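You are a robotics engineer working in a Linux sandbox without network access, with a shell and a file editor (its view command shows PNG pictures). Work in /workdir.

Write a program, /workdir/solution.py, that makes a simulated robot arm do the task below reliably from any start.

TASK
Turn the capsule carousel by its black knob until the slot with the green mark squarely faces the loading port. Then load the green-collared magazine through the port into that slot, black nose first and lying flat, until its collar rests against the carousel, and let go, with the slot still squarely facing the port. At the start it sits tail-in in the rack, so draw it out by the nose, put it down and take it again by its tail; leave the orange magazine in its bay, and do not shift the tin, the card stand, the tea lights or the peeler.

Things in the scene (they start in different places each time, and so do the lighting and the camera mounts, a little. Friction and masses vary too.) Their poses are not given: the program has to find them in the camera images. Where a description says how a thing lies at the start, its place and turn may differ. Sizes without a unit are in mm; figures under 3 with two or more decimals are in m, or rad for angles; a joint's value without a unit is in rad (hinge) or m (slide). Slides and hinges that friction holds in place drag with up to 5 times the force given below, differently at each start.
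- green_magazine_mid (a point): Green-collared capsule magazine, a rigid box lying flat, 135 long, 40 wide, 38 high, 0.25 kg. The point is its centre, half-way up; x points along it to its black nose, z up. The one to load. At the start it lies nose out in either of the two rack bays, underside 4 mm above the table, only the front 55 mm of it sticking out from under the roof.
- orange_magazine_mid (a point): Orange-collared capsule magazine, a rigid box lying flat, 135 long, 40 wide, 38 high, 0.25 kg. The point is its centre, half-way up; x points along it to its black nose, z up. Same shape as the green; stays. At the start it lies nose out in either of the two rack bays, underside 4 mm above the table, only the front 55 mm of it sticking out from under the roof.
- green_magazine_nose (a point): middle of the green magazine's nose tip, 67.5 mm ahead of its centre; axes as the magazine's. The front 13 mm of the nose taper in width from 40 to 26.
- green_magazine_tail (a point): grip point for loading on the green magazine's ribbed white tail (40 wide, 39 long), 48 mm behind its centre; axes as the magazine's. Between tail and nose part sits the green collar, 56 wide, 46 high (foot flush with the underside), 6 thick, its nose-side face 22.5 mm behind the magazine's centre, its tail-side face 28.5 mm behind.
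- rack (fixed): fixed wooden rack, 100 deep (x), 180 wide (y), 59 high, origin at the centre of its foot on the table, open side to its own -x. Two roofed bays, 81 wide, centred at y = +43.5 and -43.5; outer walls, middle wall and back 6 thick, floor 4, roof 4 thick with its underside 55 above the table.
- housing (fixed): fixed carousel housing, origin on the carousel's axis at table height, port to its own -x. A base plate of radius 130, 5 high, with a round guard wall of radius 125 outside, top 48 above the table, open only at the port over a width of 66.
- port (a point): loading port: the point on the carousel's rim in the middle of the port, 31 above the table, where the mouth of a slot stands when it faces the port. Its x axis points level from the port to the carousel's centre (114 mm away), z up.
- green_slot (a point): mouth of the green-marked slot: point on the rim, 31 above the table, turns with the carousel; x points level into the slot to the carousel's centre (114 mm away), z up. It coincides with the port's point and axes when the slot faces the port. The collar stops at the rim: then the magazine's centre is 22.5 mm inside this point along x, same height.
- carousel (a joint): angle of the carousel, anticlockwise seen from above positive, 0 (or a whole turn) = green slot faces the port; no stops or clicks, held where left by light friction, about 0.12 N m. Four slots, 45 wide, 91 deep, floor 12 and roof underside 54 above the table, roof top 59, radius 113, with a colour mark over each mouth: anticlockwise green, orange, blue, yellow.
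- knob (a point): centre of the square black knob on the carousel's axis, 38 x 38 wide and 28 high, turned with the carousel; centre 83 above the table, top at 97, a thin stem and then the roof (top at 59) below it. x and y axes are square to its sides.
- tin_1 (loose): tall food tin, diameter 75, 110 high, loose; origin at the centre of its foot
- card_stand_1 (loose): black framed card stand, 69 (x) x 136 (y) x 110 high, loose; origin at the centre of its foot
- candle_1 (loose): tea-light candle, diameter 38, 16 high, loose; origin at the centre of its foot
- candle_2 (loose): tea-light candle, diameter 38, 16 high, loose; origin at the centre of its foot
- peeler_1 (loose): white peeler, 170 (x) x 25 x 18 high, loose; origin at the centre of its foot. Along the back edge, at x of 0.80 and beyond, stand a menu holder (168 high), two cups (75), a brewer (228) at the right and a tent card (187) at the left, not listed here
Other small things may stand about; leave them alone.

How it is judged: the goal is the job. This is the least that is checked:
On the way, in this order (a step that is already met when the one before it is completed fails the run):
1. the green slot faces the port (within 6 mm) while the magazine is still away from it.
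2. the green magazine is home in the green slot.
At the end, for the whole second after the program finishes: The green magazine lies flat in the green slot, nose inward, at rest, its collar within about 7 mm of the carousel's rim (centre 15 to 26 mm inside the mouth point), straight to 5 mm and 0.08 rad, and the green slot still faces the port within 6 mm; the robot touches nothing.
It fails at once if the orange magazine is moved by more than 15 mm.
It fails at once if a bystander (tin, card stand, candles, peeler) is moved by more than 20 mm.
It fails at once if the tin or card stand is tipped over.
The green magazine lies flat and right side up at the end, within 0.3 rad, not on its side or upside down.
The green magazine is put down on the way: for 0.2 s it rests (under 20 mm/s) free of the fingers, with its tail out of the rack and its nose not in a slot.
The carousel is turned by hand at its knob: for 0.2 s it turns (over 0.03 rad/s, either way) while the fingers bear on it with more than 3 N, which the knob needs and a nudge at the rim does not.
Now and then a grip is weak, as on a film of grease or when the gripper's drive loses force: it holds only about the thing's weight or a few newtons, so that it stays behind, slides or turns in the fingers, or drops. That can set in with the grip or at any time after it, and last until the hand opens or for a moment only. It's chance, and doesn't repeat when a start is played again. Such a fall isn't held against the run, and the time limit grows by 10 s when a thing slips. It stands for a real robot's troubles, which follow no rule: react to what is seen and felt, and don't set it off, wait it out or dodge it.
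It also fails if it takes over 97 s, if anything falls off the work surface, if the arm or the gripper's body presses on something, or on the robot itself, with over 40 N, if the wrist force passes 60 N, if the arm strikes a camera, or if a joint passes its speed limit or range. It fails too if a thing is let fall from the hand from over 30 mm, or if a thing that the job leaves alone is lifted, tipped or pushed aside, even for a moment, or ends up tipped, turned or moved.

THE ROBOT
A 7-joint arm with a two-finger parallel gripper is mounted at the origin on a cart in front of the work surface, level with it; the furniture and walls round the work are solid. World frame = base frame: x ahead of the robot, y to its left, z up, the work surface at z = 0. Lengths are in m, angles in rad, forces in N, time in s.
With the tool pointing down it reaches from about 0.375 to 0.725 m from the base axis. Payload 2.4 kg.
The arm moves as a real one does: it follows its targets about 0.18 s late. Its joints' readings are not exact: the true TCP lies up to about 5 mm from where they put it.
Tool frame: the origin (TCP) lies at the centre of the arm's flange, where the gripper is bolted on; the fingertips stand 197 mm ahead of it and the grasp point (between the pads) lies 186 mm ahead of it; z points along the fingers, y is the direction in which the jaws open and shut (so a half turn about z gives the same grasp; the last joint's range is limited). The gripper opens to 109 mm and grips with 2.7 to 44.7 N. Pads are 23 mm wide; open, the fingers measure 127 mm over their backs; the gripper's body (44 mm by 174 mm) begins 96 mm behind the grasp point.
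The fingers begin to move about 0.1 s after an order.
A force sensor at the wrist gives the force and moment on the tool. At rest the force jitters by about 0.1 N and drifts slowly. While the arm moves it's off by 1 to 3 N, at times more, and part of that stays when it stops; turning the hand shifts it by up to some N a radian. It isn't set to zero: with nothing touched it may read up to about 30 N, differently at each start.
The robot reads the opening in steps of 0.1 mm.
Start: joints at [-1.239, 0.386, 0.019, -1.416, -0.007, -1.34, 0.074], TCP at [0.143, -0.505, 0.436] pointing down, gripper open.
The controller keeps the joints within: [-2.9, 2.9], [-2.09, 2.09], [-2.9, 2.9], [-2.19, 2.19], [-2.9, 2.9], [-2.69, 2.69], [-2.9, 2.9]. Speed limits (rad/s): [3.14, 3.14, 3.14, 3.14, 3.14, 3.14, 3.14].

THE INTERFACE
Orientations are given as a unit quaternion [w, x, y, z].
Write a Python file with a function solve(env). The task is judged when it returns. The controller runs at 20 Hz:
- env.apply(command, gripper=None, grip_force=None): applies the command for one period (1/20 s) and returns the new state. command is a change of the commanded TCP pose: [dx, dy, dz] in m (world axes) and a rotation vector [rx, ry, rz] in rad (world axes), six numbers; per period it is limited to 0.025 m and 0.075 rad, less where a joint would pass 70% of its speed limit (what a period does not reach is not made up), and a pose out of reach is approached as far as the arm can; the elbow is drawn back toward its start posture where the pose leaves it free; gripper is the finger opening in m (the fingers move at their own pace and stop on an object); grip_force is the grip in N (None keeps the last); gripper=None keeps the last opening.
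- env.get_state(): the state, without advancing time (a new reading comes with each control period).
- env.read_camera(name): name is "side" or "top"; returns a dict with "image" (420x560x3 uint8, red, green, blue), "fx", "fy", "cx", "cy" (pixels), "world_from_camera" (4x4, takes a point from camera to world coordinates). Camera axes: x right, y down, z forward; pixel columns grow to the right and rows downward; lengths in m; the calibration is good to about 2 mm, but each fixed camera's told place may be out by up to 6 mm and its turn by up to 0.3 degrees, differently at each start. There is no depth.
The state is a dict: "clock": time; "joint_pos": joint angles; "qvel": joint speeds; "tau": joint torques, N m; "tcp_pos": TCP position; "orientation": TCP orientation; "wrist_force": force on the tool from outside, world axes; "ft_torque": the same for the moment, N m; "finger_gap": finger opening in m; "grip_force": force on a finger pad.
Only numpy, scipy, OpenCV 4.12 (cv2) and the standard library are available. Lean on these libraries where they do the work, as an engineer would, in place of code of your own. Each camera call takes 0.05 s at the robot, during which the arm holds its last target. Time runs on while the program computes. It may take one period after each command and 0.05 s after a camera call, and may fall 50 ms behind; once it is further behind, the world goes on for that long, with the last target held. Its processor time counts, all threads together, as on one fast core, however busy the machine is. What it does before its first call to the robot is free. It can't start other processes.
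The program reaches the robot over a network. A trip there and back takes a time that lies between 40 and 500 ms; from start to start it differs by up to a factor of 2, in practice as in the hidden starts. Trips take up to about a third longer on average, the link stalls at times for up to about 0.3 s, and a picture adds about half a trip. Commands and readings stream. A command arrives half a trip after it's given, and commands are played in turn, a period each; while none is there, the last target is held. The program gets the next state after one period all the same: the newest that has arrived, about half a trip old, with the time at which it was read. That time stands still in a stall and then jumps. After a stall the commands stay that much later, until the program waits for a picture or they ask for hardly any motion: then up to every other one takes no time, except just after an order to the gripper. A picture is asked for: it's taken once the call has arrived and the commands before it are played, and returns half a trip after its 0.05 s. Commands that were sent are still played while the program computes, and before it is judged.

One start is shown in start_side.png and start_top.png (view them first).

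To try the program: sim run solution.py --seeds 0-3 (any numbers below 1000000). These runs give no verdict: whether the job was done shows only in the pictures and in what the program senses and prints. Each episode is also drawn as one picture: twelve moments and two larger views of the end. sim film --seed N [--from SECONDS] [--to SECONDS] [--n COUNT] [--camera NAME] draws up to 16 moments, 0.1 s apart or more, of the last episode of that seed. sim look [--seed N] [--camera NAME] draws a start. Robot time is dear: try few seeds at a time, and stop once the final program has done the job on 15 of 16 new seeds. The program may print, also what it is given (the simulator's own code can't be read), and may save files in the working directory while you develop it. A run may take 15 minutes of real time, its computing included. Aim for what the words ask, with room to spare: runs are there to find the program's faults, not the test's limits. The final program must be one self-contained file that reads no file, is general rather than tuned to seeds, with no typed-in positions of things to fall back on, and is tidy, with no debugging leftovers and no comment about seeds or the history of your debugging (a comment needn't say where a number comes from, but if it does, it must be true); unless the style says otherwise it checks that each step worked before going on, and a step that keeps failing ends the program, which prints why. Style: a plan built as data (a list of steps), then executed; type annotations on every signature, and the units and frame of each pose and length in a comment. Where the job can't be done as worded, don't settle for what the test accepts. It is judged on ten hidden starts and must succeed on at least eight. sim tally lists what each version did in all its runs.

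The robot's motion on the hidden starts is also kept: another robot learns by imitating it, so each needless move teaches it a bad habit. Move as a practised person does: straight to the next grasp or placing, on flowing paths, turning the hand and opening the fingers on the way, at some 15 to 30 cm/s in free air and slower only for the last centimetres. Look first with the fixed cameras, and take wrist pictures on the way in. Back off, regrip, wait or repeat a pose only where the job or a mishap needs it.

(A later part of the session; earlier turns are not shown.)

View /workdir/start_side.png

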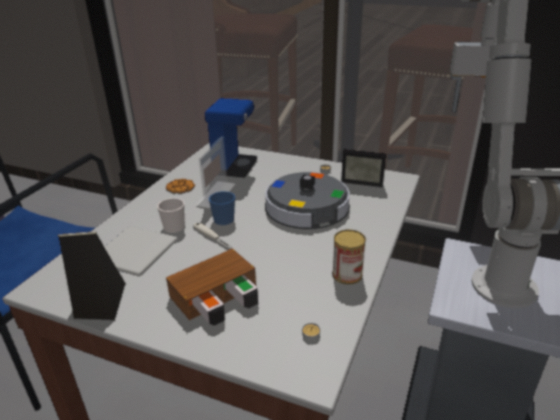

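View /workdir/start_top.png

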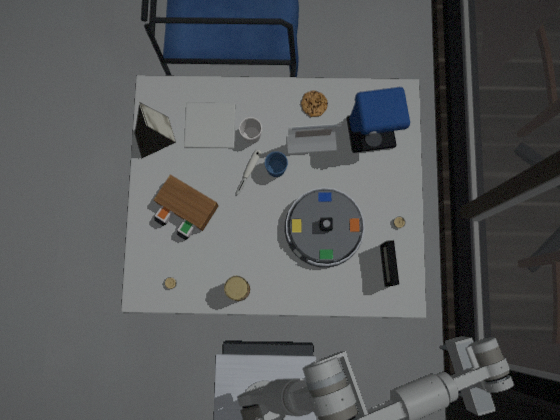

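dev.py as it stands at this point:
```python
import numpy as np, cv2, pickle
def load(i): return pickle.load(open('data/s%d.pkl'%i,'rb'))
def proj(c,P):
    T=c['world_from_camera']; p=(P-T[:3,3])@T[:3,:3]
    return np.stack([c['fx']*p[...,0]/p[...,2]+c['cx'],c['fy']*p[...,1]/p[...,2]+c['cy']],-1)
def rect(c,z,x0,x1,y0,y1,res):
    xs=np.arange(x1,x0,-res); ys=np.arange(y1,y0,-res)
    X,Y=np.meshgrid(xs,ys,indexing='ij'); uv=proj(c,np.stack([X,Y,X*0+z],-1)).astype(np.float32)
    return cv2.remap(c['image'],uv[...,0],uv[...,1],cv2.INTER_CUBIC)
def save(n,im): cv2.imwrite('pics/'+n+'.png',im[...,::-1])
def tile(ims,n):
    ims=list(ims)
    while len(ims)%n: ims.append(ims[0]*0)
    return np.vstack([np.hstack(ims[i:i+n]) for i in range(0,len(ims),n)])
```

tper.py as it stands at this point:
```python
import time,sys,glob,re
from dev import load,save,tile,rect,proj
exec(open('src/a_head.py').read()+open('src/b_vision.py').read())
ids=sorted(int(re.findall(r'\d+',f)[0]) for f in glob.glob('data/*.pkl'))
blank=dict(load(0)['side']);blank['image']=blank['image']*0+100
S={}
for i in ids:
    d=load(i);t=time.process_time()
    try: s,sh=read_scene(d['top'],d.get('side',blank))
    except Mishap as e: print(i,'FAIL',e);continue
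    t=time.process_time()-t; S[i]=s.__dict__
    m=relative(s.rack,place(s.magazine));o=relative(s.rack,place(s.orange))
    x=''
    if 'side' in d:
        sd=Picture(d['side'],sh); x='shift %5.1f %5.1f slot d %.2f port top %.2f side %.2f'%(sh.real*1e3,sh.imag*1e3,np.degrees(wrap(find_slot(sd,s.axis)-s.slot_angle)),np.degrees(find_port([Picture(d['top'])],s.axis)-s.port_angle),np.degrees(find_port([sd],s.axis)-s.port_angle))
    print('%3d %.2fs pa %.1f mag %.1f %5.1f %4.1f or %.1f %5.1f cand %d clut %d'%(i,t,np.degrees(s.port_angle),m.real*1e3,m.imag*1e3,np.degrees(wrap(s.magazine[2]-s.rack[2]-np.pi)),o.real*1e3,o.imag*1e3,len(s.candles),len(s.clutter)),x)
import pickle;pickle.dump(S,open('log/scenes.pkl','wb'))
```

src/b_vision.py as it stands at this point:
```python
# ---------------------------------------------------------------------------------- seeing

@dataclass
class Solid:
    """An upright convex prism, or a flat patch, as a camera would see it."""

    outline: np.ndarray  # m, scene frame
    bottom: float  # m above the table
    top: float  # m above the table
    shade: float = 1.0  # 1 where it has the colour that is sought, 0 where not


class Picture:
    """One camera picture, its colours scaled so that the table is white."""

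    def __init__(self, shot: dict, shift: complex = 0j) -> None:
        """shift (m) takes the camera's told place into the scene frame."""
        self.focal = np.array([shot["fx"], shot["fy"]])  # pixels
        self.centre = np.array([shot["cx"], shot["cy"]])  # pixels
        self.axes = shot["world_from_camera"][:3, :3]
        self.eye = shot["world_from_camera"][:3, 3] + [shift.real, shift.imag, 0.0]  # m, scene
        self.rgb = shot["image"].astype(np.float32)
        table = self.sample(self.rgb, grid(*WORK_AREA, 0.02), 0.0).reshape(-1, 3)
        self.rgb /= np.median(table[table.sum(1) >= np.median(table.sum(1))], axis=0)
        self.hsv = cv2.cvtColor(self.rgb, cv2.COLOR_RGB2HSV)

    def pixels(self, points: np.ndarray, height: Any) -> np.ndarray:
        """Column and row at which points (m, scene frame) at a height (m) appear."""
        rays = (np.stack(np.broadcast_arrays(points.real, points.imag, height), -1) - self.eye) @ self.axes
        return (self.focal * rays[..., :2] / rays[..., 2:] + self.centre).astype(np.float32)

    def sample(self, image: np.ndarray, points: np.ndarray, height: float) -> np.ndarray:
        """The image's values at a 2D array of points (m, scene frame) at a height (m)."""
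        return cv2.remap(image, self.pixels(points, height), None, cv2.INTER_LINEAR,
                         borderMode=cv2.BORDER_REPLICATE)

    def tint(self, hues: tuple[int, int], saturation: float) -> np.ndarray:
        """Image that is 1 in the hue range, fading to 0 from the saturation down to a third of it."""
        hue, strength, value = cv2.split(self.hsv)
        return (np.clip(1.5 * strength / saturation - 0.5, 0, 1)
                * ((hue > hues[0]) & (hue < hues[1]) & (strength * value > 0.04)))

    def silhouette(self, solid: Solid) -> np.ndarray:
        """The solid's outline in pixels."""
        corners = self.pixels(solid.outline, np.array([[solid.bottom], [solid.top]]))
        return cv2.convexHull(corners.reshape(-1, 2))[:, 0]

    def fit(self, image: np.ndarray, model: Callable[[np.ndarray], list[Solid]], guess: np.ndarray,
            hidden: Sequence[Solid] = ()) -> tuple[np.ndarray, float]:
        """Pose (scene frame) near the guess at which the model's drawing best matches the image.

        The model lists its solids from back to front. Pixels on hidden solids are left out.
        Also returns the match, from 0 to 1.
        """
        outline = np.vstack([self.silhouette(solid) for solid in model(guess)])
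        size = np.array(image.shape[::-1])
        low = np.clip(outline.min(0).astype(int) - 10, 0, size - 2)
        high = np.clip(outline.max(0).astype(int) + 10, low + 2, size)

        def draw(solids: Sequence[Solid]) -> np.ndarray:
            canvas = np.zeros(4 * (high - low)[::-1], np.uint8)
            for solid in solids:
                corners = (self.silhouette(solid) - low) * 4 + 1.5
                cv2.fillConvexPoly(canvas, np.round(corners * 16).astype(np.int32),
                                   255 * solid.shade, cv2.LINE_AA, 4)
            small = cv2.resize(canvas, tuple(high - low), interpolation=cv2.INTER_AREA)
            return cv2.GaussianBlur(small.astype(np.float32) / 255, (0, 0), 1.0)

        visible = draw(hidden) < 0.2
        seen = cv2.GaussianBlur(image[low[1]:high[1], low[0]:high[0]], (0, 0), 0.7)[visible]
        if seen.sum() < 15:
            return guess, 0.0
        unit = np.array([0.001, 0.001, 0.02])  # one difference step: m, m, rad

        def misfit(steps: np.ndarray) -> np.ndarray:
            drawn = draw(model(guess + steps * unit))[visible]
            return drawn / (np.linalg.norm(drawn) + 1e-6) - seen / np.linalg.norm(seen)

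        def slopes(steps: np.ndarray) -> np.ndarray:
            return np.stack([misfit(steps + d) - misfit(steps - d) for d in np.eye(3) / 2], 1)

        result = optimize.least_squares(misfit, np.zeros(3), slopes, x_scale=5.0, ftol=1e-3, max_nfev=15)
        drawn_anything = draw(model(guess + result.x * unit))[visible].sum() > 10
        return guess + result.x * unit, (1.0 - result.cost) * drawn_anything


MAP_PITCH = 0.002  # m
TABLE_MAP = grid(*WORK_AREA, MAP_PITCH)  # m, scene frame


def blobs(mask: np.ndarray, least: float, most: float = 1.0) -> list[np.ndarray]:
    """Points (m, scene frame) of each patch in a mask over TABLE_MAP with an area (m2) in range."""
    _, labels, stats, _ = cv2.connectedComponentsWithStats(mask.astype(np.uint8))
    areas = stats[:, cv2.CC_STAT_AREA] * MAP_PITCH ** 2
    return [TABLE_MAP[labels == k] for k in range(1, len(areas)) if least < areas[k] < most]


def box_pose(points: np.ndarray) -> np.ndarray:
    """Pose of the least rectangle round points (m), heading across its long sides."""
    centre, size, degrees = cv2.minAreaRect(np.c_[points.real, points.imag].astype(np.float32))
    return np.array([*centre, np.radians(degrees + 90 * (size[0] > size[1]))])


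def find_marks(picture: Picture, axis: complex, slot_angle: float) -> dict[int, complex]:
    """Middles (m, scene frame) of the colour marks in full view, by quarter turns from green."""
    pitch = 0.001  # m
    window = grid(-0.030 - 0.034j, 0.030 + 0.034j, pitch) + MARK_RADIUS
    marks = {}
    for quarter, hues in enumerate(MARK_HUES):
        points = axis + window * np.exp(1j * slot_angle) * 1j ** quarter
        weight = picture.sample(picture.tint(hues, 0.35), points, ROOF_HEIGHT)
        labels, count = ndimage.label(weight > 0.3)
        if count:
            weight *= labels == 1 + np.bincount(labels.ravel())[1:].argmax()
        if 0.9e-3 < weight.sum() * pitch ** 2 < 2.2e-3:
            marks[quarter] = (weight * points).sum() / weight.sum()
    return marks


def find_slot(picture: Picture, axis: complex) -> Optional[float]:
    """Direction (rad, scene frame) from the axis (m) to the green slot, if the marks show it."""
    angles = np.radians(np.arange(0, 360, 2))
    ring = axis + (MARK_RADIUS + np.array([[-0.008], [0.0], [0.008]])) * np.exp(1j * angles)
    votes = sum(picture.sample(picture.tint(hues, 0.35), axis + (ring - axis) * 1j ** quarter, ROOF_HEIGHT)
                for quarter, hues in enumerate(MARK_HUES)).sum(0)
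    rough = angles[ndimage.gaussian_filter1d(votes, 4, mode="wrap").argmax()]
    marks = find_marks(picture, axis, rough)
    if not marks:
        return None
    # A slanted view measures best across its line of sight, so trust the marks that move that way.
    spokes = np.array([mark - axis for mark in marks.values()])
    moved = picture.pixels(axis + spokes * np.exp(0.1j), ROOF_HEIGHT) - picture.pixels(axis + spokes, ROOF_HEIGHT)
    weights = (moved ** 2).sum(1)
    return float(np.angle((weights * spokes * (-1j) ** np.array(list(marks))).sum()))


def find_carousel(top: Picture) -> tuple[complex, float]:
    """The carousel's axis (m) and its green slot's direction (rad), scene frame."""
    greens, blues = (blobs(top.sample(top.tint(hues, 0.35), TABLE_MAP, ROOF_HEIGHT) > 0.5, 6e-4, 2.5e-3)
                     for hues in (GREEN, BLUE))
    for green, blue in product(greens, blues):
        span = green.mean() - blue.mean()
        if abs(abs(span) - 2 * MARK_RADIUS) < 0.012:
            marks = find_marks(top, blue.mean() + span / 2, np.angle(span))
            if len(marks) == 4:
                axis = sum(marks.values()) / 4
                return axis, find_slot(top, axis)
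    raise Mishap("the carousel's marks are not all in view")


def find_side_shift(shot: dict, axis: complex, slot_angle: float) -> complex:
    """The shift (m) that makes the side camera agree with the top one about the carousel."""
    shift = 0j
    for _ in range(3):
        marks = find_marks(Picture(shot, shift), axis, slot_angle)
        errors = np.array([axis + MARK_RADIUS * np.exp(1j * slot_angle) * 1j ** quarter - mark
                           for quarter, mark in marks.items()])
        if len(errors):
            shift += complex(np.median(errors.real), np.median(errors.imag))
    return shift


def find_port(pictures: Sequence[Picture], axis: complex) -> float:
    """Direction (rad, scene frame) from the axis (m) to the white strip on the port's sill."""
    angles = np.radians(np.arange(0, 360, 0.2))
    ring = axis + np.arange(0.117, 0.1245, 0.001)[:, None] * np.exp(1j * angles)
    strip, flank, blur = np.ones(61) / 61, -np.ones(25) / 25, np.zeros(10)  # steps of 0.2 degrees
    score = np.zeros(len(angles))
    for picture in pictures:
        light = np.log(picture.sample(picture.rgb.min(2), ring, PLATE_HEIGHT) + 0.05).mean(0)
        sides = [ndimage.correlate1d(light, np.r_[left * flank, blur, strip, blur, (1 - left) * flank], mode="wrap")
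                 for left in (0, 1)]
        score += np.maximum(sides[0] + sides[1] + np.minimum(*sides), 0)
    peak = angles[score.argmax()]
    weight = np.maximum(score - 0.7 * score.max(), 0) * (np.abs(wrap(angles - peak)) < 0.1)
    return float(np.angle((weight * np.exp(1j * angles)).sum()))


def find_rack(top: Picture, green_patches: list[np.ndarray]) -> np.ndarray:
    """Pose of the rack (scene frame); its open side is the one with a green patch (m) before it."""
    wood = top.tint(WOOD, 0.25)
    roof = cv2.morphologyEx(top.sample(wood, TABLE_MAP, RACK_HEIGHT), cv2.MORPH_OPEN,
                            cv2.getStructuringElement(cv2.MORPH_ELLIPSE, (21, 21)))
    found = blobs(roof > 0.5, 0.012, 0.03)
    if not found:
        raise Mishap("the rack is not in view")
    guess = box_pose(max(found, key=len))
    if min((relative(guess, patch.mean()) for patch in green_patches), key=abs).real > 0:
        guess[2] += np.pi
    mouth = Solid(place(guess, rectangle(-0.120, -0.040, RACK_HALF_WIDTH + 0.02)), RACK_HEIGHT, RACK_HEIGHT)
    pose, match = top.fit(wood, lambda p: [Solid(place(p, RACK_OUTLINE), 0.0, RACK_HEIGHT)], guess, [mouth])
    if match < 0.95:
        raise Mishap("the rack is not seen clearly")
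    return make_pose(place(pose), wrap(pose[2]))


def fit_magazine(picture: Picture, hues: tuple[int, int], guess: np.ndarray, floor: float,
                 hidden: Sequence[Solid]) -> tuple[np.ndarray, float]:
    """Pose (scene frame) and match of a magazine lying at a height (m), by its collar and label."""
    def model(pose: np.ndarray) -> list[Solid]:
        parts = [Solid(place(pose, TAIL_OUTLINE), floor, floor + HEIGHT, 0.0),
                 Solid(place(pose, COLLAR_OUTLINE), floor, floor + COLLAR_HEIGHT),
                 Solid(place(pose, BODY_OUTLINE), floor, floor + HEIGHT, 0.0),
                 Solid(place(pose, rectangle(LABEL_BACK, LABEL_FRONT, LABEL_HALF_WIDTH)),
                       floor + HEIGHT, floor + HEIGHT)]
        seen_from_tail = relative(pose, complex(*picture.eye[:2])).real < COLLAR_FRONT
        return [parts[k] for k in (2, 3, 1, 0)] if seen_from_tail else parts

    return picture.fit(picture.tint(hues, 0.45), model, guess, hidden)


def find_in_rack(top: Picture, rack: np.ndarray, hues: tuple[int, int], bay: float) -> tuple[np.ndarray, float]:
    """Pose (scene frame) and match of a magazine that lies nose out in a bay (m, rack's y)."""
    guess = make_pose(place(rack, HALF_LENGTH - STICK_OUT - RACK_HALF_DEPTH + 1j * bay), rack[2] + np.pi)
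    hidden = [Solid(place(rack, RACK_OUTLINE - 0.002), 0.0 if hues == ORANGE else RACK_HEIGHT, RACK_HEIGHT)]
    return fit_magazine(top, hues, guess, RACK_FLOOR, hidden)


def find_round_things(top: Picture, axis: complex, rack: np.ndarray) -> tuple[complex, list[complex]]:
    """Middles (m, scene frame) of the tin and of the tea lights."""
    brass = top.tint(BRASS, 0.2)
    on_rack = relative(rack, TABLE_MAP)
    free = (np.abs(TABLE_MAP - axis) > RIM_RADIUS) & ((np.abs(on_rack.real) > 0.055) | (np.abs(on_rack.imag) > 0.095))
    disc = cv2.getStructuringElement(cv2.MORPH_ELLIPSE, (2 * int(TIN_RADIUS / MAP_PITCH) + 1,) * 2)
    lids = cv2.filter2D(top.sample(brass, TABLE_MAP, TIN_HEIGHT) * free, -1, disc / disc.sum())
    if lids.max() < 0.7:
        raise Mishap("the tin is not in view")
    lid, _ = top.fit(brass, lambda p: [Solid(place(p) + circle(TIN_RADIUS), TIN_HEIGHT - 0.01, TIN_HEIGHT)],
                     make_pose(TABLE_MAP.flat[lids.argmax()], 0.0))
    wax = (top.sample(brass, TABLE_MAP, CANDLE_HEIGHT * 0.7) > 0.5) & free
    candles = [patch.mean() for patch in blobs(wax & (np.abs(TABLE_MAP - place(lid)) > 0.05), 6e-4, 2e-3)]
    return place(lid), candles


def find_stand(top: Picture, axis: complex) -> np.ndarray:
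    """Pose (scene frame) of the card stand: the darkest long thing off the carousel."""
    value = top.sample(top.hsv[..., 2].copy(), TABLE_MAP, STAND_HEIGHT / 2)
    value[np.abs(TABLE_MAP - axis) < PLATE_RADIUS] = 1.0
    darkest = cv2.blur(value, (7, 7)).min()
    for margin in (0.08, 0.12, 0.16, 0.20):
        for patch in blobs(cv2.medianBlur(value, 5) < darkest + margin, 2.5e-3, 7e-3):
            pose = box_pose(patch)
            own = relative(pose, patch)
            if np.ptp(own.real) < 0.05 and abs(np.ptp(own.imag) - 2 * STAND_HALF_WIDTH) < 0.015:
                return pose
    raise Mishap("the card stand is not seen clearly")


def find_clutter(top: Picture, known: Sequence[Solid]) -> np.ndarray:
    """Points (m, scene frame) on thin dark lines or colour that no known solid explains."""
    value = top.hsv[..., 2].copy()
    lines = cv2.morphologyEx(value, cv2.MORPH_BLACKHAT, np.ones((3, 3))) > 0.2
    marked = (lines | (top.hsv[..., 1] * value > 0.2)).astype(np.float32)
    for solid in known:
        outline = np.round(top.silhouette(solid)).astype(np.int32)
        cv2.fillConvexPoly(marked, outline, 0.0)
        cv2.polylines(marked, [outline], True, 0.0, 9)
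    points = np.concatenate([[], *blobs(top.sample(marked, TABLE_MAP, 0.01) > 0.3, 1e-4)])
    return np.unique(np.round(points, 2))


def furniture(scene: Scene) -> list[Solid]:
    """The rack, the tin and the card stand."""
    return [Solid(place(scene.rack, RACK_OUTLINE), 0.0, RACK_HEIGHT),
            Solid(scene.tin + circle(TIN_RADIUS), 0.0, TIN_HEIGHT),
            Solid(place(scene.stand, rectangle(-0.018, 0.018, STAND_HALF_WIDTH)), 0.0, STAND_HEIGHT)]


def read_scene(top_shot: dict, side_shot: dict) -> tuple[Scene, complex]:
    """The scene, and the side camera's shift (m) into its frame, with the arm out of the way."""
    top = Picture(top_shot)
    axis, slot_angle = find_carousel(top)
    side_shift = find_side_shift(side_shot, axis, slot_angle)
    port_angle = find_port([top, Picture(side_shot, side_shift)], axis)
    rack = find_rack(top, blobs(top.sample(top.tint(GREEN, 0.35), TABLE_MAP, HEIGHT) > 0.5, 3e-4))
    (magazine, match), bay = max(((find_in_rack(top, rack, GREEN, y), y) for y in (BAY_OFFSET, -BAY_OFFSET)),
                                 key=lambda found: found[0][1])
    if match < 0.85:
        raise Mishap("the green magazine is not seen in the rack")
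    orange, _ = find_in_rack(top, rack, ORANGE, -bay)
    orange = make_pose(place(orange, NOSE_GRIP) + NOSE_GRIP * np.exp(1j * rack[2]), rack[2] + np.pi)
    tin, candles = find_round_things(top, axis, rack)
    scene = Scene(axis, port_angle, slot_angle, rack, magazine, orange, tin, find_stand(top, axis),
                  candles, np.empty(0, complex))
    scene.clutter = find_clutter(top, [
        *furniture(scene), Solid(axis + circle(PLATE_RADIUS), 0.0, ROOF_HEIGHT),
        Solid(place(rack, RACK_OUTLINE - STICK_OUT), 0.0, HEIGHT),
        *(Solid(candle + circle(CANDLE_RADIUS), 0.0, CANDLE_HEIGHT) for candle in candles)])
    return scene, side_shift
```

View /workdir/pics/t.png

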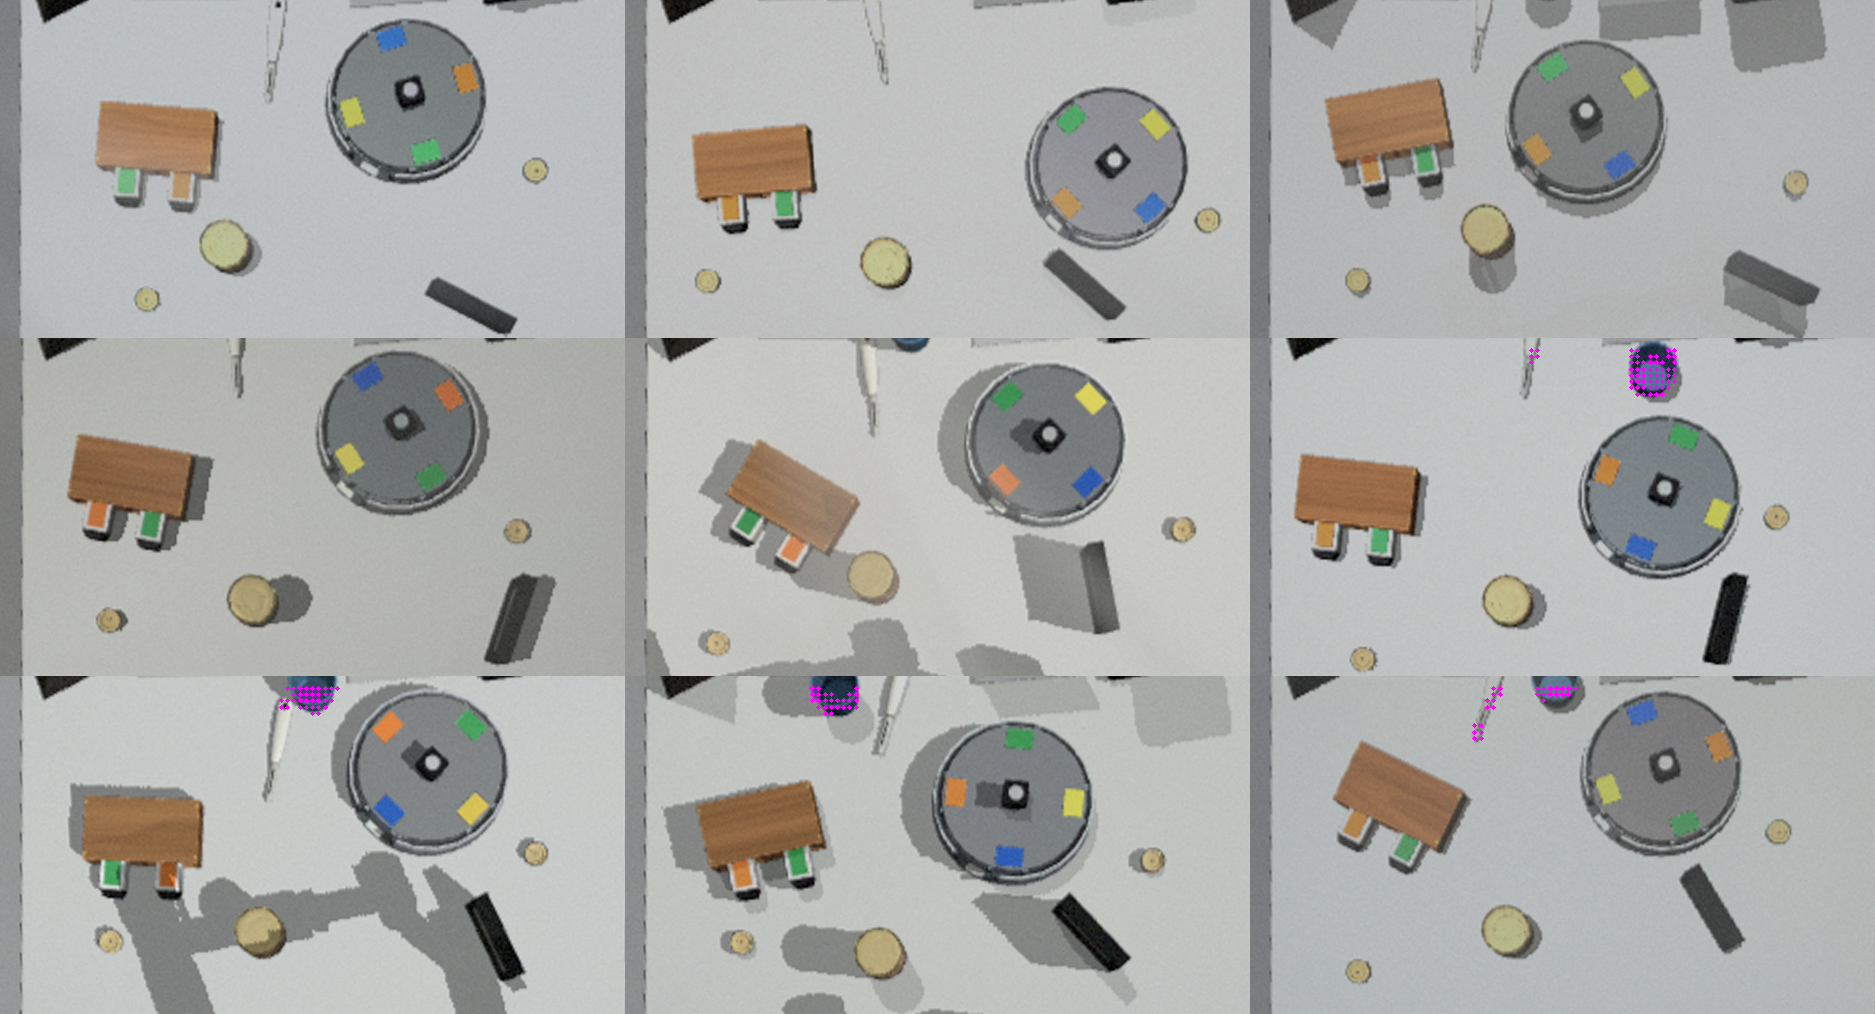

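```bash
cd /workdir; python3 - <<'E'
s=open('src/b_vision.py').read()
a=s.index('def find_stand');b=s.index('def find_clutter')
s=s[:a]+'''def find_stand(top: Picture, axis: complex, rack: np.ndarray) -> np.ndarray:
    """Pose (scene frame) of the card stand: a dark bar that is lighter all round."""
    light = np.log(top.sample(top.rgb.mean(2), TABLE_MAP, STAND_HEIGHT / 2) + 0.2)
    light[(np.abs(TABLE_MAP - axis) < PLATE_RADIUS) | (np.abs(TABLE_MAP - place(rack)) < 0.11)] = np.median(light)
    window = grid(-0.080 - 0.080j, 0.080 + 0.080j, MAP_PITCH)

    def best(rows: slice, columns: slice, headings: np.ndarray) -> np.ndarray:
        found = []
        for heading in headings:
            own = window[::rows.step, ::rows.step] * np.exp(-1j * heading)
            outside = np.maximum(np.abs(own.real) - 0.017, np.abs(own.imag) - STAND_HALF_WIDTH)
            bar, border = outside < 0, (outside > 0) & (outside < 0.009)
            contrast = cv2.filter2D(light[rows, columns], -1, border / border.sum() - bar / bar.sum(),
                                    borderType=cv2.BORDER_REPLICATE)
            found.append((contrast.max(), make_pose(TABLE_MAP[rows, columns].flat[contrast.argmax()], heading)))
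        return max(found, key=lambda item: item[0])[1]

    rough = best(slice(None, None, 2), slice(None, None, 2), np.radians(np.arange(0, 180, 10)))
    middle = np.unravel_index(np.abs(TABLE_MAP - place(rough)).argmin(), TABLE_MAP.shape)
    return best(*(slice(max(k - 50, 0), k + 50, 1) for k in middle), rough[2] + np.radians(np.arange(-8, 9, 2)))


'''+s[b:]
s=s.replace('find_stand(top, axis),','find_stand(top, axis, rack),').replace("np.ones((3, 3))) > 0.2","np.ones((3, 3))) > 0.12")
a=s.index('    score = np.zeros(len(angles))');b=s.index('def find_rack')
s=s[:a]+'''    scores = []
    for picture in (top, side):
        light = np.log(picture.sample(picture.rgb.min(2), ring, PLATE_HEIGHT) + 0.05).mean(0)
        sides = [ndimage.correlate1d(light, np.r_[left * flank, blur, strip, blur, (1 - left) * flank], mode="wrap")
                 for left in (0, 1)]
        scores.append(np.maximum(sides[0] + sides[1] + np.minimum(*sides), 0))
    # Both views pick the place; only the top one, which nothing can half hide, measures it.
    near = scores[0] * (np.abs(wrap(angles - angles[(2 * scores[0] + scores[1]).argmax()])) < 0.12)
    if near.max() < 0.2:
        raise Mishap("the port is not seen")
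    return float(np.angle((np.maximum(near - 0.7 * near.max(), 0) * np.exp(1j * angles)).sum()))


'''+s[b:]
s=s.replace('def find_port(pictures: Sequence[Picture], axis','def find_port(top: Picture, side: Picture, axis').replace('find_port([top, Picture(side_shot, side_shift)], axis)','find_port(top, Picture(side_shot, side_shift), axis)')
open('src/b_vision.py','w').write(s)
t=open('tper.py').read()
t=t.replace(" port top %.2f side %.2f'","'").replace(",np.degrees(find_port([Picture(d['top'])],s.axis)-s.port_angle),np.degrees(find_port([sd],s.axis)-s.port_angle)","")
open('tper.py','w').write(t)
E
cat > src/c_plan.py <<'E'
# -------------------------------------------------------------------------------- planning

class Shape:
    """Signed distance (m) from the magazine and the fingers at it, in the magazine's own frame."""

    SPAN, PITCH = 0.16, 0.0005  # m

    def __init__(self, outlines: Sequence[np.ndarray]) -> None:
        inside = np.zeros((2 * round(self.SPAN / self.PITCH) + 1,) * 2, np.uint8)
        for outline in outlines:
            corners = (np.c_[outline.real, outline.imag] + self.SPAN) / self.PITCH
            cv2.fillConvexPoly(inside, np.round(corners).astype(np.int32), 1)
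        distance = ndimage.distance_transform_edt(1 - inside) - ndimage.distance_transform_edt(inside)
        distance = ndimage.gaussian_filter(distance * self.PITCH, 1.0)
        self.table = np.dstack([distance, *np.gradient(distance, self.PITCH)[::-1]]).astype(np.float32)

    def __call__(self, own: np.ndarray) -> np.ndarray:
        """Distance (m) and its slopes along x and y, for a 2D array of points (m, own frame)."""
        cells = ((own + self.SPAN * (1 + 1j)) / self.PITCH).astype(np.complex64)
        return cv2.remap(self.table, cells.view(np.float32).reshape(*own.shape, 2), None,
                         cv2.INTER_LINEAR, borderMode=cv2.BORDER_REPLICATE)


def fingers_at(grip: float, opening: float) -> np.ndarray:
    """Outline (m, magazine's frame) of the fingers at an x (m) and an opening (m)."""
    return rectangle(grip - FINGER_HALF_WIDTH, grip + FINGER_HALF_WIDTH, opening / 2 + FINGER_THICKNESS)


MAGAZINE_OUTLINES = (NOSE_OUTLINE, BODY_OUTLINE, COLLAR_OUTLINE, TAIL_OUTLINE)
HELD = {grip: Shape([*MAGAZINE_OUTLINES, fingers_at(grip, 2 * HALF_WIDTH)]) for grip in (NOSE_GRIP, TAIL_GRIP)}
RESTING = Shape([*MAGAZINE_OUTLINES, fingers_at(NOSE_GRIP, TAIL_OPENING), fingers_at(TAIL_GRIP, TAIL_OPENING)])

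LOOSE_MARGIN, FIXED_MARGIN = 0.035, 0.014  # m of room that is sought
LEAST_LOOSE_GAP, LEAST_FIXED_GAP = 0.003, -0.002  # m; a fixed wall may guide the magazine
TURN_LENGTH = np.array([1.0, 1.0, 0.06])  # m of path that a change of x, y and heading counts as
ENTRY_DEPTH = 0.045  # m of nose in the slot, from where the way is straight


class Obstacles:
    """Everything on the table as discs (m, scene frame)."""

    def __init__(self, scene: Scene, port_open: bool) -> None:
        def chain(corners: np.ndarray, pitch: float) -> np.ndarray:
            return np.concatenate([np.linspace(a, b, int(abs(b - a) / pitch) + 2)
                                   for a, b in zip(corners[:-1], corners[1:])])

        wall_x, wall_y = RACK_HALF_DEPTH - RACK_WALL / 2, RACK_HALF_WIDTH - RACK_WALL / 2
        rack_walls = np.r_[chain(rectangle(-wall_x, wall_x, wall_y), 0.012), chain(np.array([-wall_x, wall_x]), 0.012)]
        stand = rectangle(0.008 - STAND_HALF_DEPTH, STAND_HALF_DEPTH - 0.008, STAND_HALF_WIDTH - 0.006)
        groups = [  # centres, radius, loose, weight
            (place(scene.rack, rack_walls), RACK_WALL / 2, False, 0.7),
            (place(scene.orange, np.array([0.010, 0.030, 0.048])), HALF_WIDTH + 0.002, True, 0.4),
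            (np.array([scene.tin]), TIN_RADIUS, True, 1.0),
            (np.array(scene.candles), CANDLE_RADIUS, True, 1.0),
            (place(scene.stand, chain(np.r_[stand, stand[0]], 0.015)), 0.008, True, 0.4),
            (scene.clutter, 0.010, True, 0.3)]
        mouth_angle = np.arcsin((PORT_HALF_WIDTH + 0.004) / GUARD_RADIUS)
        if port_open:
            guard = np.exp(1j * np.arange(mouth_angle, 1.5, 0.1)) * (GUARD_RADIUS - 0.003)
            slot = RIM_RADIUS - np.arange(0.006, 0.060, 0.010) + 1j * (SLOT_HALF_WIDTH + 0.004)
            half = np.r_[guard, slot]
            groups.append((scene.axis + np.r_[half, half.conj()] * np.exp(1j * scene.port_angle), 0.004, False, 0.5))
        else:
            groups.append((scene.axis + circle(PLATE_RADIUS - 0.04), 0.041, False, 0.7))
        self.centres = np.concatenate([group[0] for group in groups])
        self.radii, self.loose, self.weights = (
            np.concatenate([np.full(len(group[0]), group[k]) for group in groups]) for k in (1, 2, 3))
        self.loose = self.loose.astype(bool)
        self.margins = np.where(self.loose, LOOSE_MARGIN, FIXED_MARGIN)

    def gaps(self, shape: Shape, poses: np.ndarray) -> tuple[np.ndarray, np.ndarray]:
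        """Room (m) to the nearest loose and the nearest fixed thing at each pose (scene frame)."""
        gap = shape(relative(poses[:, None], self.centres))[..., 0] - self.radii
        return gap[:, self.loose].min(1), gap[:, ~self.loose].min(1)

    def slack(self, shape: Shape, poses: np.ndarray) -> np.ndarray:
        """Room (m) beyond the least that is allowed, at each pose (scene frame)."""
        loose, fixed = self.gaps(shape, poses)
        return np.minimum(loose - LEAST_LOOSE_GAP, fixed - LEAST_FIXED_GAP)

    def crowding(self, shape: Shape, poses: np.ndarray) -> tuple[np.ndarray, np.ndarray]:
        """A cost for each pose (scene frame) that is about 1 at a touch, and its gradient."""
        own = relative(poses[:, None], self.centres)
        distance = shape(own)
        within = np.maximum(1 - (distance[..., 0] - self.radii) / self.margins, 0)
        push = 4 * self.weights * within ** 3 / self.margins * (distance[..., 1] + 1j * distance[..., 2])
        force = push.sum(1) * np.exp(1j * poses[:, 2])
        return (self.weights * within ** 4).sum(1), np.c_[force.real, force.imag, (own.conj() * push).imag.sum(1)]


def out_of_reach(poses: np.ndarray, grip: float) -> np.ndarray:
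    """How far (m) the grasp point at each pose (scene frame) lies beyond reach; inwards is negative."""
    radius = np.abs(place(poses, grip))
    return radius - np.clip(radius, REACH[0] + 0.005, REACH[1])


def search(obstacles: Obstacles, grip: float, start: np.ndarray, goal: np.ndarray) -> Optional[np.ndarray]:
    """A rough path of poses (scene frame) for the held magazine: the cheapest way through a lattice."""
    pitch, turn, spare = 0.009, 0.14, np.array([0.15, 0.15, 0.9])  # m; rad; m, m, rad round the ends
    end = make_pose(relative(start, place(goal)), goal[2] - start[2])
    unit = np.array([pitch, pitch, turn])
    low = np.floor((np.minimum(end, 0) - spare) / unit).astype(int)
    size = np.ceil((np.maximum(end, 0) + spare) / unit).astype(int) - low + 1
    cells = (np.stack(np.indices(size), -1) + low) * unit
    points = place(start, cells[..., 0] + 1j * cells[..., 1])
    poses = np.stack([points.real, points.imag, start[2] + cells[..., 2]], -1)

    toll = np.zeros(size)
    for centre, radius, margin, loose in zip(obstacles.centres, obstacles.radii, obstacles.margins, obstacles.loose):
        near = np.abs(points[..., 0] - centre) < HALF_LENGTH + 0.003 + radius + margin
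        if near.any():
            own = (centre - points[near][:, :1]) * np.exp(-1j * poses[0, 0, :, 2])
            gap = HELD[grip](own)[..., 0] - radius
            within = np.maximum(1 - gap / margin, 0) ** 2
            toll[near] = np.maximum(toll[near], np.where(gap < (0.0 if loose else -0.004), np.inf, 12 * within * within))
    toll[(out_of_reach(poses, grip) != 0) | (points.real < WORK_AREA[0].real + 0.02)
         | (np.abs(points.imag) > WORK_AREA[1].imag - 0.05)] = np.inf
    first, last = (np.ravel_multi_index(np.round(p / unit).astype(int) - low, size) for p in (np.zeros(3), end))
    toll.flat[[first, last]] = 0.0
    for axis in range(3):  # an empty rim keeps neighbours from wrapping round
        np.moveaxis(toll, axis, 0)[[0, -1]] = np.inf

    toll, poses = toll.ravel(), poses.reshape(-1, 3)
    nodes = np.flatnonzero(np.isfinite(toll))
    moves = np.array([move for move in product((-1, 0, 1), repeat=3) if move > (0, 0, 0)])
    neighbours = nodes[:, None] + moves @ [size[1] * size[2], size[2], 1]
    costs = np.linalg.norm(moves * unit * TURN_LENGTH, axis=1) * (1 + (toll[nodes, None] + toll[neighbours]) / 2)
    usable = np.isfinite(costs)
    graph = sparse.csr_matrix((costs[usable], (np.broadcast_to(nodes[:, None], usable.shape)[usable], neighbours[usable])),
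                              shape=(toll.size, toll.size))
    _, onward = sparse.csgraph.dijkstra(graph, directed=False, indices=last, return_predecessors=True)
    way = [first]
    while onward[way[-1]] >= 0:
        way.append(onward[way[-1]])
    return np.vstack([start, poses[way[1:-1]], goal]) if way[-1] == last else None


def lengths(path: np.ndarray, scale: np.ndarray) -> np.ndarray:
    """Distance (m) along a path up to each of its rows, its columns weighed by the scale."""
    return np.r_[0.0, np.cumsum(np.linalg.norm(np.diff(path * scale, axis=0), axis=1) + 1e-9)]


def resample(path: np.ndarray, scale: np.ndarray, count: int) -> np.ndarray:
    """The path as a number of evenly spaced rows."""
    along = lengths(path, scale)
    return interpolate.interp1d(along, path, axis=0)(np.linspace(0, along[-1], count))


def smooth(obstacles: Obstacles, grip: float, rough: np.ndarray) -> np.ndarray:
    """The rough path (poses, scene frame) as a spline that bends little and keeps its distance."""
    length = lengths(rough, TURN_LENGTH)[-1]
    count = int(length / 0.016) + 5
    knots = np.r_[0, 0, 0, np.linspace(0, 1, count - 2), 1, 1, 1]
    basis = interpolate.BSpline(knots, np.eye(count), 3)
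    samples = np.linspace(0, 1, 4 * count)
    value, slope, bend = (basis(samples, order) / length ** order for order in range(3))
    points = interpolate.interp1d(samples, resample(rough, TURN_LENGTH, len(samples)) * TURN_LENGTH, axis=0)(
        np.convolve(knots[1:-1], np.ones(3) / 3, "valid").clip(0, 1))
    stiffness = 0.02 * slope.T @ slope + 2e-5 * bend.T @ bend
    # Control points move only across the path, so they cannot slip past a narrow place.
    tangents = ndimage.gaussian_filter1d(np.gradient(points, axis=0), 1.0, axis=0, mode="nearest")
    across = 0.01 * linalg.block_diag(np.zeros((3, 0)), *(linalg.null_space(t[None]) for t in tangents[1:-1]),
                                      np.zeros((3, 0)))

    def cost(shifts: np.ndarray) -> tuple[float, np.ndarray]:
        control = points + (across @ shifts).reshape(-1, 3)
        poses = value @ control / TURN_LENGTH
        crowding, gradient = obstacles.crowding(HELD[grip], poses)
        beyond, hand = out_of_reach(poses, grip) / 0.005, place(poses, grip)
        pull = 2 * beyond / 0.005 * hand / np.abs(hand)
        gradient += np.c_[pull.real, pull.imag, ((hand - place(poses)).conj() * pull).imag]
        return (crowding.sum() + beyond @ beyond + (control * (stiffness @ control)).sum(),
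                across.T @ (value.T @ gradient / TURN_LENGTH + 2 * stiffness @ control).ravel())

    best = optimize.minimize(cost, np.zeros(across.shape[1]), jac=True, method="L-BFGS-B",
                             options={"maxfun": 120, "ftol": 1e-5}).x
    return basis(np.linspace(0, 1, 16 * count)) @ (points + (across @ best).reshape(-1, 3)) / TURN_LENGTH


def plan_entry(scene: Scene, start: np.ndarray) -> np.ndarray:
    """Path of poses (scene frame) from a start before the port until the nose is well in the slot."""
    goal = scene.at_port(ENTRY_DEPTH)
    start = make_pose(place(start), goal[2] + wrap(start[2] - goal[2]))
    if scene.depth(start) > -0.005:
        return np.linspace(start, scene.at_port(max(ENTRY_DEPTH, scene.depth(start) + 0.001)), 50)
    skew = start[2] - goal[2]
    return smooth(Obstacles(scene, True), TAIL_GRIP, np.array([start, scene.at_port(0.005, 0.7 * skew), goal]))


def choose_rest(scene: Scene) -> np.ndarray:
    """The pose (scene frame) at which to put the magazine down: before the port, as square as may be."""
    choices = np.array(list(product((-0.032, -0.023), np.radians(np.arange(-48, 49, 4)), (0.0, -0.007, 0.007))))
    poses = np.array([scene.at_port(*choice) for choice in choices])
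    table, port = Obstacles(scene, False), Obstacles(scene, True)
    cost = table.crowding(RESTING, poses)[0] + 0.6 * np.abs(choices[:, 1]) + 5 * np.abs(choices[:, 2])
    cost[(table.slack(RESTING, poses) < 0) | (out_of_reach(poses, TAIL_GRIP) != 0)
         | (out_of_reach(poses, NOSE_GRIP) != 0)] = np.inf
    for side in np.argsort(cost)[:3]:
        if np.isfinite(cost[side]) and port.slack(HELD[TAIL_GRIP], plan_entry(scene, poses[side])).min() >= 0:
            return poses[side]
    raise Impossible("a bystander blocks the way into the port, and it must not be moved")


def plan_carry(scene: Scene, grip: float, goal: np.ndarray) -> np.ndarray:
    """Path of poses (scene frame) on which the held magazine gets from where it lies to the goal."""
    obstacles, start = Obstacles(scene, False), scene.magazine
    goal = make_pose(place(goal), start[2] + wrap(goal[2] - start[2] - np.pi / 2) + np.pi / 2)
    rough = search(obstacles, grip, start, goal)
    if rough is not None:
        path = smooth(obstacles, grip, rough)
        if obstacles.slack(HELD[grip], path).min() >= 0:
            return path
    raise Impossible("the bystanders leave no way for the magazine")


E
cat > tplan.py <<'E'
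import time,sys,pickle
from dev import load,save,tile,rect
exec(open('src/a_head.py').read()+open('src/b_vision.py').read()+open('src/c_plan.py').read())
S=pickle.load(open('log/scenes.pkl','rb'));ims=[]
show=[int(a) for a in sys.argv[1:]]
def draw(i,s,paths):
    res=.0011
    im=np.clip(rect(load(i)['top'],0.02,.28,.72,-.25,.47,res)*1.3,0,255).astype(np.uint8)
    px=lambda P:np.c_[(.47-P.imag)/res,(.72-P.real)/res].round().astype(np.int32)
    ob=Obstacles(s,True)
    for c,r in zip(ob.centres,ob.radii): cv2.circle(im,tuple(px(np.array([c]))[0].tolist()),int(r/res),(0,0,255),1)
    for path,col in paths:
        for p in resample(path,TURN_LENGTH,int(lengths(path,TURN_LENGTH)[-1]/.03)+2):
            cv2.polylines(im,[px(place(p,np.r_[-.0675-.02j,NOSE_OUTLINE[[1,2,3,0]],-.0675+.02j]))],True,col,1)
    cv2.putText(im,str(i),(5,20),0,.7,(255,0,0),2);ims.append(im)
for i in show or S:
    s=Scene(**S[i]);t=time.process_time();paths=[];msg=''
    try:
        rest=choose_rest(s);e=plan_entry(s,rest);paths.append((e,(255,0,255)));g=Obstacles(s,True).gaps(HELD[TAIL_GRIP],e)
        msg+='skew %3.0f entry %3.0f %4.1f t%.2f'%(np.degrees(wrap(rest[2]-s.port[2])),g[0].min()*1e3,g[1].min()*1e3,time.process_time()-t)
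        p=plan_carry(s,NOSE_GRIP,rest);paths.append((p,(255,0,0)));g=Obstacles(s,False).gaps(HELD[NOSE_GRIP],p)
        h=place(p,NOSE_GRIP);w=p[:,2]-np.pi-np.angle(h);w-=2*np.pi*np.round(w[0]/2/np.pi)
        msg+=' carry %3.0f %4.1f len %.2f wrist %.2f %.2f'%(g[0].min()*1e3,g[1].min()*1e3,lengths(p,TURN_LENGTH)[-1],w.min(),w.max())
    except Impossible as e: msg+=' XXX '+str(e)
    print(i,'%.2fs'%(time.process_time()-t),msg)
    if show: draw(i,s,paths)
if show: save('t',tile(ims,3))
E
export OMP_NUM_THREADS=1; python3 tper.py | grep -c pa;  python3 tplan.py
```

```text
108
0 0.09s skew   0 entry  59  2.5 t0.01 carry  37 10.8 len 0.27 wrist -0.02 2.20
1 0.08s skew -40 entry   7  2.2 t0.02 carry  31  6.4 len 0.17 wrist -0.12 1.72
2 0.08s skew   0 entry  44  2.5 t0.01 carry   9  9.1 len 0.62 wrist -0.41 2.80
3 0.00s  XXX a bystander blocks the way into the port, and it must not be moved
4 0.09s skew   0 entry  56  2.5 t0.01 carry  18 11.5 len 0.43 wrist -0.65 2.21
5 0.04s skew   0 entry  34  2.5 t0.01 XXX the bystanders leave no way for the magazine
6 0.11s skew   0 entry  42  2.5 t0.01 carry  28  9.6 len 0.63 wrist -0.59 2.47
7 0.08s skew   0 entry  49  2.5 t0.01 carry  28 11.8 len 0.32 wrist -0.04 2.26
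8 0.10s skew   0 entry  33  2.5 t0.01 carry  23 11.1 len 0.54 wrist -0.52 2.69
9 0.08s skew   0 entry  63  2.5 t0.01 carry  37 10.5 len 0.34 wrist -0.44 2.29
10 0.11s skew   0 entry  81  2.5 t0.01 carry  29  9.8 len 0.45 wrist -0.59 2.77
11 0.07s skew   0 entry  39  2.3 t0.03 carry  25  8.8 len 0.14 wrist 0.32 2.10
12 0.07s skew   0 entry  72  2.5 t0.01 carry  33 10.6 len 0.21 wrist -0.12 2.09
13 0.08s skew   0 entry  29  2.5 t0.01 carry  25  7.1 len 0.31 wrist -0.01 2.29
14 0.05s skew   0 entry  93  2.5 t0.01 XXX the bystanders leave no way for the magazine
15 0.07s skew   8 entry  67  1.7 t0.03 carry  28  9.9 len 0.21 wrist -0.20 2.29
100 0.08s skew   0 entry  42  2.5 t0.01 carry  17 10.3 len 0.37 wrist -0.42 2.17
101 0.08s skew   0 entry  55  2.5 t0.01 carry  12 11.5 len 0.50 wrist -0.58 2.62
102 0.06s skew   8 entry  11  2.2 t0.02 carry   8  3.8 len 0.20 wrist -0.31 2.31
103 0.00s  XXX a bystander blocks the way into the port, and it must not be moved
104 0.08s skew   0 entry  40  2.5 t0.01 carry  30 10.4 len 0.32 wrist -0.33 2.22
105 0.10s skew   0 entry  14  2.5 t0.01 XXX the bystanders leave no way for the magazine
107 0.13s skew   0 entry  76  2.5 t0.01 carry  33 10.9 len 0.39 wrist -0.75 2.70
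108 0.09s skew   0 entry  43  2.5 t0.01 carry  19 10.5 len 0.35 wrist -0.20 2.39
109 0.10s skew   0 entry  47  2.5 t0.01 carry  29 10.8 len 0.37 wrist -0.53 2.35
112 0.11s skew -12 entry  26  1.3 t0.03 carry  34 10.6 len 0.36 wrist -0.51 1.94
113 0.00s  XXX a bystander blocks the way into the port, and it must not be moved
114 0.12s skew   0 entry  67  2.5 t0.01 carry  28 10.9 len 0.39 wrist -0.55 2.73
115 0.04s skew   0 entry  86  2.5 t0.01 XXX the bystanders leave no way for the magazine
116 0.00s  XXX a bystander blocks the way into the port, and it must not be moved
117 0.08s skew   0 entry  50  2.5 t0.01 carry   9  9.2 len 0.55 wrist -0.62 2.45
118 0.06s skew   8 entry  43  1.9 t0.03 XXX the bystanders leave no way for the magazine
119 0.12s skew   0 entry  71  2.5 t0.01 carry  17  6.9 len 0.54 wrist -2.00 2.22
120 0.15s skew   0 entry  91  2.5 t0.01 carry  33 11.3 len 0.39 wrist -0.38 2.71
121 0.11s skew   0 entry  57  2.5 t0.01 carry  36 10.6 len 0.37 wrist -0.74 2.61
122 0.11s skew   0 entry  41  2.5 t0.01 carry  20  7.5 len 0.51 wrist -0.69 2.35
124 0.04s skew   0 entry  38  2.5 t0.01 XXX the bystanders leave no way for the magazine
125 0.11s skew   0 entry  36  2.5 t0.01 carry  30  8.0 len 0.35 wrist -0.92 2.28
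126 0.00s  XXX a bystander blocks the way into the port, and it must not be moved
127 0.14s skew -28 entry  88  2.0 t0.05 carry  26  9.4 len 0.68 wrist -0.84 2.44
128 0.12s skew   0 entry  47  2.5 t0.01 XXX the bystanders leave no way for the magazine
129 0.05s  XXX a bystander blocks the way into the port, and it must not be moved
130 0.06s skew   0 entry  74  2.5 t0.01 carry  31 10.3 len 0.31 wrist -0.56 2.52
131 0.07s skew   0 entry  61  2.5 t0.01 carry  24  8.6 len 0.31 wrist -0.66 2.24
132 0.00s  XXX a bystander blocks the way into the port, and it must not be moved
133 0.08s skew   0 entry  57  2.5 t0.01 carry   7  3.8 len 0.33 wrist -0.57 2.58
135 0.04s skew   0 entry  53  2.5 t0.01 XXX the bystanders leave no way for the magazine
136 0.11s skew -16 entry   7  1.5 t0.02 carry  27 10.0 len 0.44 wrist -0.35 2.37
137 0.16s skew   0 entry  82  2.5 t0.01 carry  28  8.7 len 0.94 wrist -0.47 2.66
138 0.11s skew   0 entry 101  2.5 t0.01 carry  15 10.2 len 0.46 wrist -0.45 2.83
139 0.09s skew   0 entry  65  2.5 t0.01 carry  34 10.9 len 0.31 wrist 0.12 2.19
140 0.04s skew   0 entry  18  2.5 t0.01 XXX the bystanders leave no way for the magazine
141 0.12s skew   0 entry  24  2.5 t0.02 carry  23  9.9 len 0.33 wrist -0.68 2.21
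142 0.00s  XXX a bystander blocks the way into the port, and it must not be moved
143 0.12s skew   0 entry  40  2.5 t0.01 carry  29 10.7 len 0.33 wrist -0.20 2.57
144 0.09s skew   0 entry  57  2.5 t0.01 carry  18  9.1 len 0.44 wrist -0.60 2.16
145 0.04s skew   0 entry  17  2.5 t0.01 XXX the bystanders leave no way for the magazine
146 0.14s skew   0 entry  55  2.5 t0.01 carry  18 10.9 len 0.59 wrist -1.09 2.42
147 0.09s skew   0 entry  58  2.5 t0.01 carry  38  9.7 len 0.28 wrist -0.47 2.53
148 0.14s skew   0 entry  18  2.4 t0.01 carry  18  9.1 len 0.61 wrist -0.66 2.66
149 0.05s  XXX a bystander blocks the way into the port, and it must not be moved
150 0.00s  XXX a bystander blocks the way into the port, and it must not be moved
152 0.11s skew -28 entry  18  1.1 t0.02 carry  16  8.6 len 0.59 wrist -0.91 2.84
153 0.13s skew   0 entry  82  2.5 t0.01 XXX the bystanders leave no way for the magazine
155 0.10s skew   0 entry  58  2.5 t0.01 carry  29 10.4 len 0.40 wrist -0.93 2.58
156 0.09s skew   0 entry  64  2.5 t0.01 XXX the bystanders leave no way for the magazine
157 0.08s skew  12 entry  26  2.2 t0.04 carry  14  5.7 len 0.21 wrist -0.58 2.30
158 0.10s skew   0 entry  19  2.5 t0.01 carry  19  9.6 len 0.38 wrist -0.18 2.56
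159 0.10s skew   0 entry  43  2.5 t0.01 carry  26  7.2 len 0.40 wrist -1.03 2.37
160 0.09s skew   0 entry  19  2.5 t0.01 carry  19 10.1 len 0.39 wrist -0.58 2.62
161 0.09s skew   0 entry  35  2.5 t0.01 carry  16 10.6 len 0.48 wrist -0.71 2.30
162 0.04s  XXX a bystander blocks the way into the port, and it must not be moved
163 0.12s skew   0 entry  71  2.5 t0.01 carry  32 10.8 len 0.38 wrist -0.19 2.83
164 0.11s skew   0 entry  24  2.5 t0.01 carry  24 10.7 len 0.70 wrist -1.12 2.27
165 0.07s skew   0 entry  66  2.5 t0.01 carry  25  7.0 len 0.27 wrist -0.11 2.87
166 0.04s skew   0 entry  55  2.5 t0.01 XXX the bystanders leave no way for the magazine
167 0.12s skew  -8 entry  26  1.5 t0.04 carry  28 11.0 len 0.32 wrist 0.01 1.97
168 0.11s skew   0 entry  27  2.5 t0.04 carry  23  6.0 len 0.36 wrist -0.21 2.73
169 0.10s skew   0 entry  67  2.5 t0.01 carry  30  9.7 len 0.36 wrist -0.24 2.65
170 0.14s skew   0 entry  86  2.5 t0.01 carry  28  3.7 len 0.99 wrist -0.38 2.82
171 0.05s  XXX a bystander blocks the way into the port, and it must not be moved
172 0.09s skew -24 entry  17  1.9 t0.03 carry   9  9.4 len 0.38 wrist -0.35 2.17
173 0.04s  XXX a bystander blocks the way into the port, and it must not be moved
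174 0.08s skew   0 entry  35  2.5 t0.01 carry  28 10.5 len 0.34 wrist -0.66 2.41
175 0.12s skew   0 entry  70  2.5 t0.01 carry  17  6.8 len 0.79 wrist -1.90 2.18
176 0.12s skew   0 entry  80  2.5 t0.01 carry  13  9.3 len 0.61 wrist -0.56 2.87
177 0.05s skew   0 entry  44  2.5 t0.01 XXX the bystanders leave no way for the magazine
178 0.17s skew   0 entry  82  2.5 t0.01 carry  28 11.8 len 0.60 wrist -0.87 2.80
179 0.11s skew   0 entry  55  2.5 t0.01 carry  27 11.7 len 0.47 wrist -0.79 2.19
180 0.08s skew   0 entry  42  2.5 t0.01 carry  36 10.7 len 0.22 wrist -0.04 2.28
181 0.05s skew   0 entry  47  2.5 t0.01 XXX the bystanders leave no way for the magazine
182 0.10s skew   0 entry  99  2.5 t0.01 carry   9  4.1 len 0.40 wrist -0.71 2.63
183 0.11s skew  -8 entry  24  1.6 t0.05 carry  21  6.9 len 0.24 wrist -0.10 2.01
185 0.03s  XXX a bystander blocks the way into the port, and it must not be moved
186 0.13s skew   8 entry  26  1.5 t0.02 XXX the bystanders leave no way for the magazine
187 0.08s skew -40 entry  10  2.4 t0.02 carry  29  4.9 len 0.30 wrist -0.73 1.54
188 0.13s skew   0 entry  76  2.5 t0.01 carry  32 11.7 len 0.41 wrist 0.05 2.71
189 0.14s skew   0 entry 101  2.5 t0.01 carry  30  8.7 len 0.93 wrist -0.44 2.85
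190 0.14s skew   0 entry  55  2.5 t0.01 carry  30 10.8 len 0.41 wrist 0.01 2.71
191 0.11s skew -16 entry  22  1.5 t0.04 carry  36 10.7 len 0.26 wrist -0.27 2.10
192 0.09s skew   0 entry  63  2.5 t0.01 carry  25  7.1 len 0.42 wrist -0.88 2.21
193 0.07s skew   0 entry  66  2.5 t0.01 carry  36 10.9 len 0.26 wrist -0.09 2.28
194 0.10s skew   0 entry  32  2.5 t0.01 carry  27 10.8 len 0.35 wrist -0.34 2.45
195 0.12s skew -40 entry  13  2.3 t0.04 carry  29  4.9 len 0.34 wrist -0.64 1.62
196 0.05s skew   0 entry  55  2.5 t0.01 XXX the bystanders leave no way for the magazine
197 0.13s skew   0 entry  55  2.5 t0.01 carry  18 11.0 len 0.62 wrist -1.22 2.53
198 0.08s skew   0 entry  55  2.5 t0.01 carry  21 11.4 len 0.35 wrist -0.30 2.52
199 0.13s skew   0 entry  46  2.5 t0.01 carry  30  8.5 len 0.82 wrist -0.59 2.24
```

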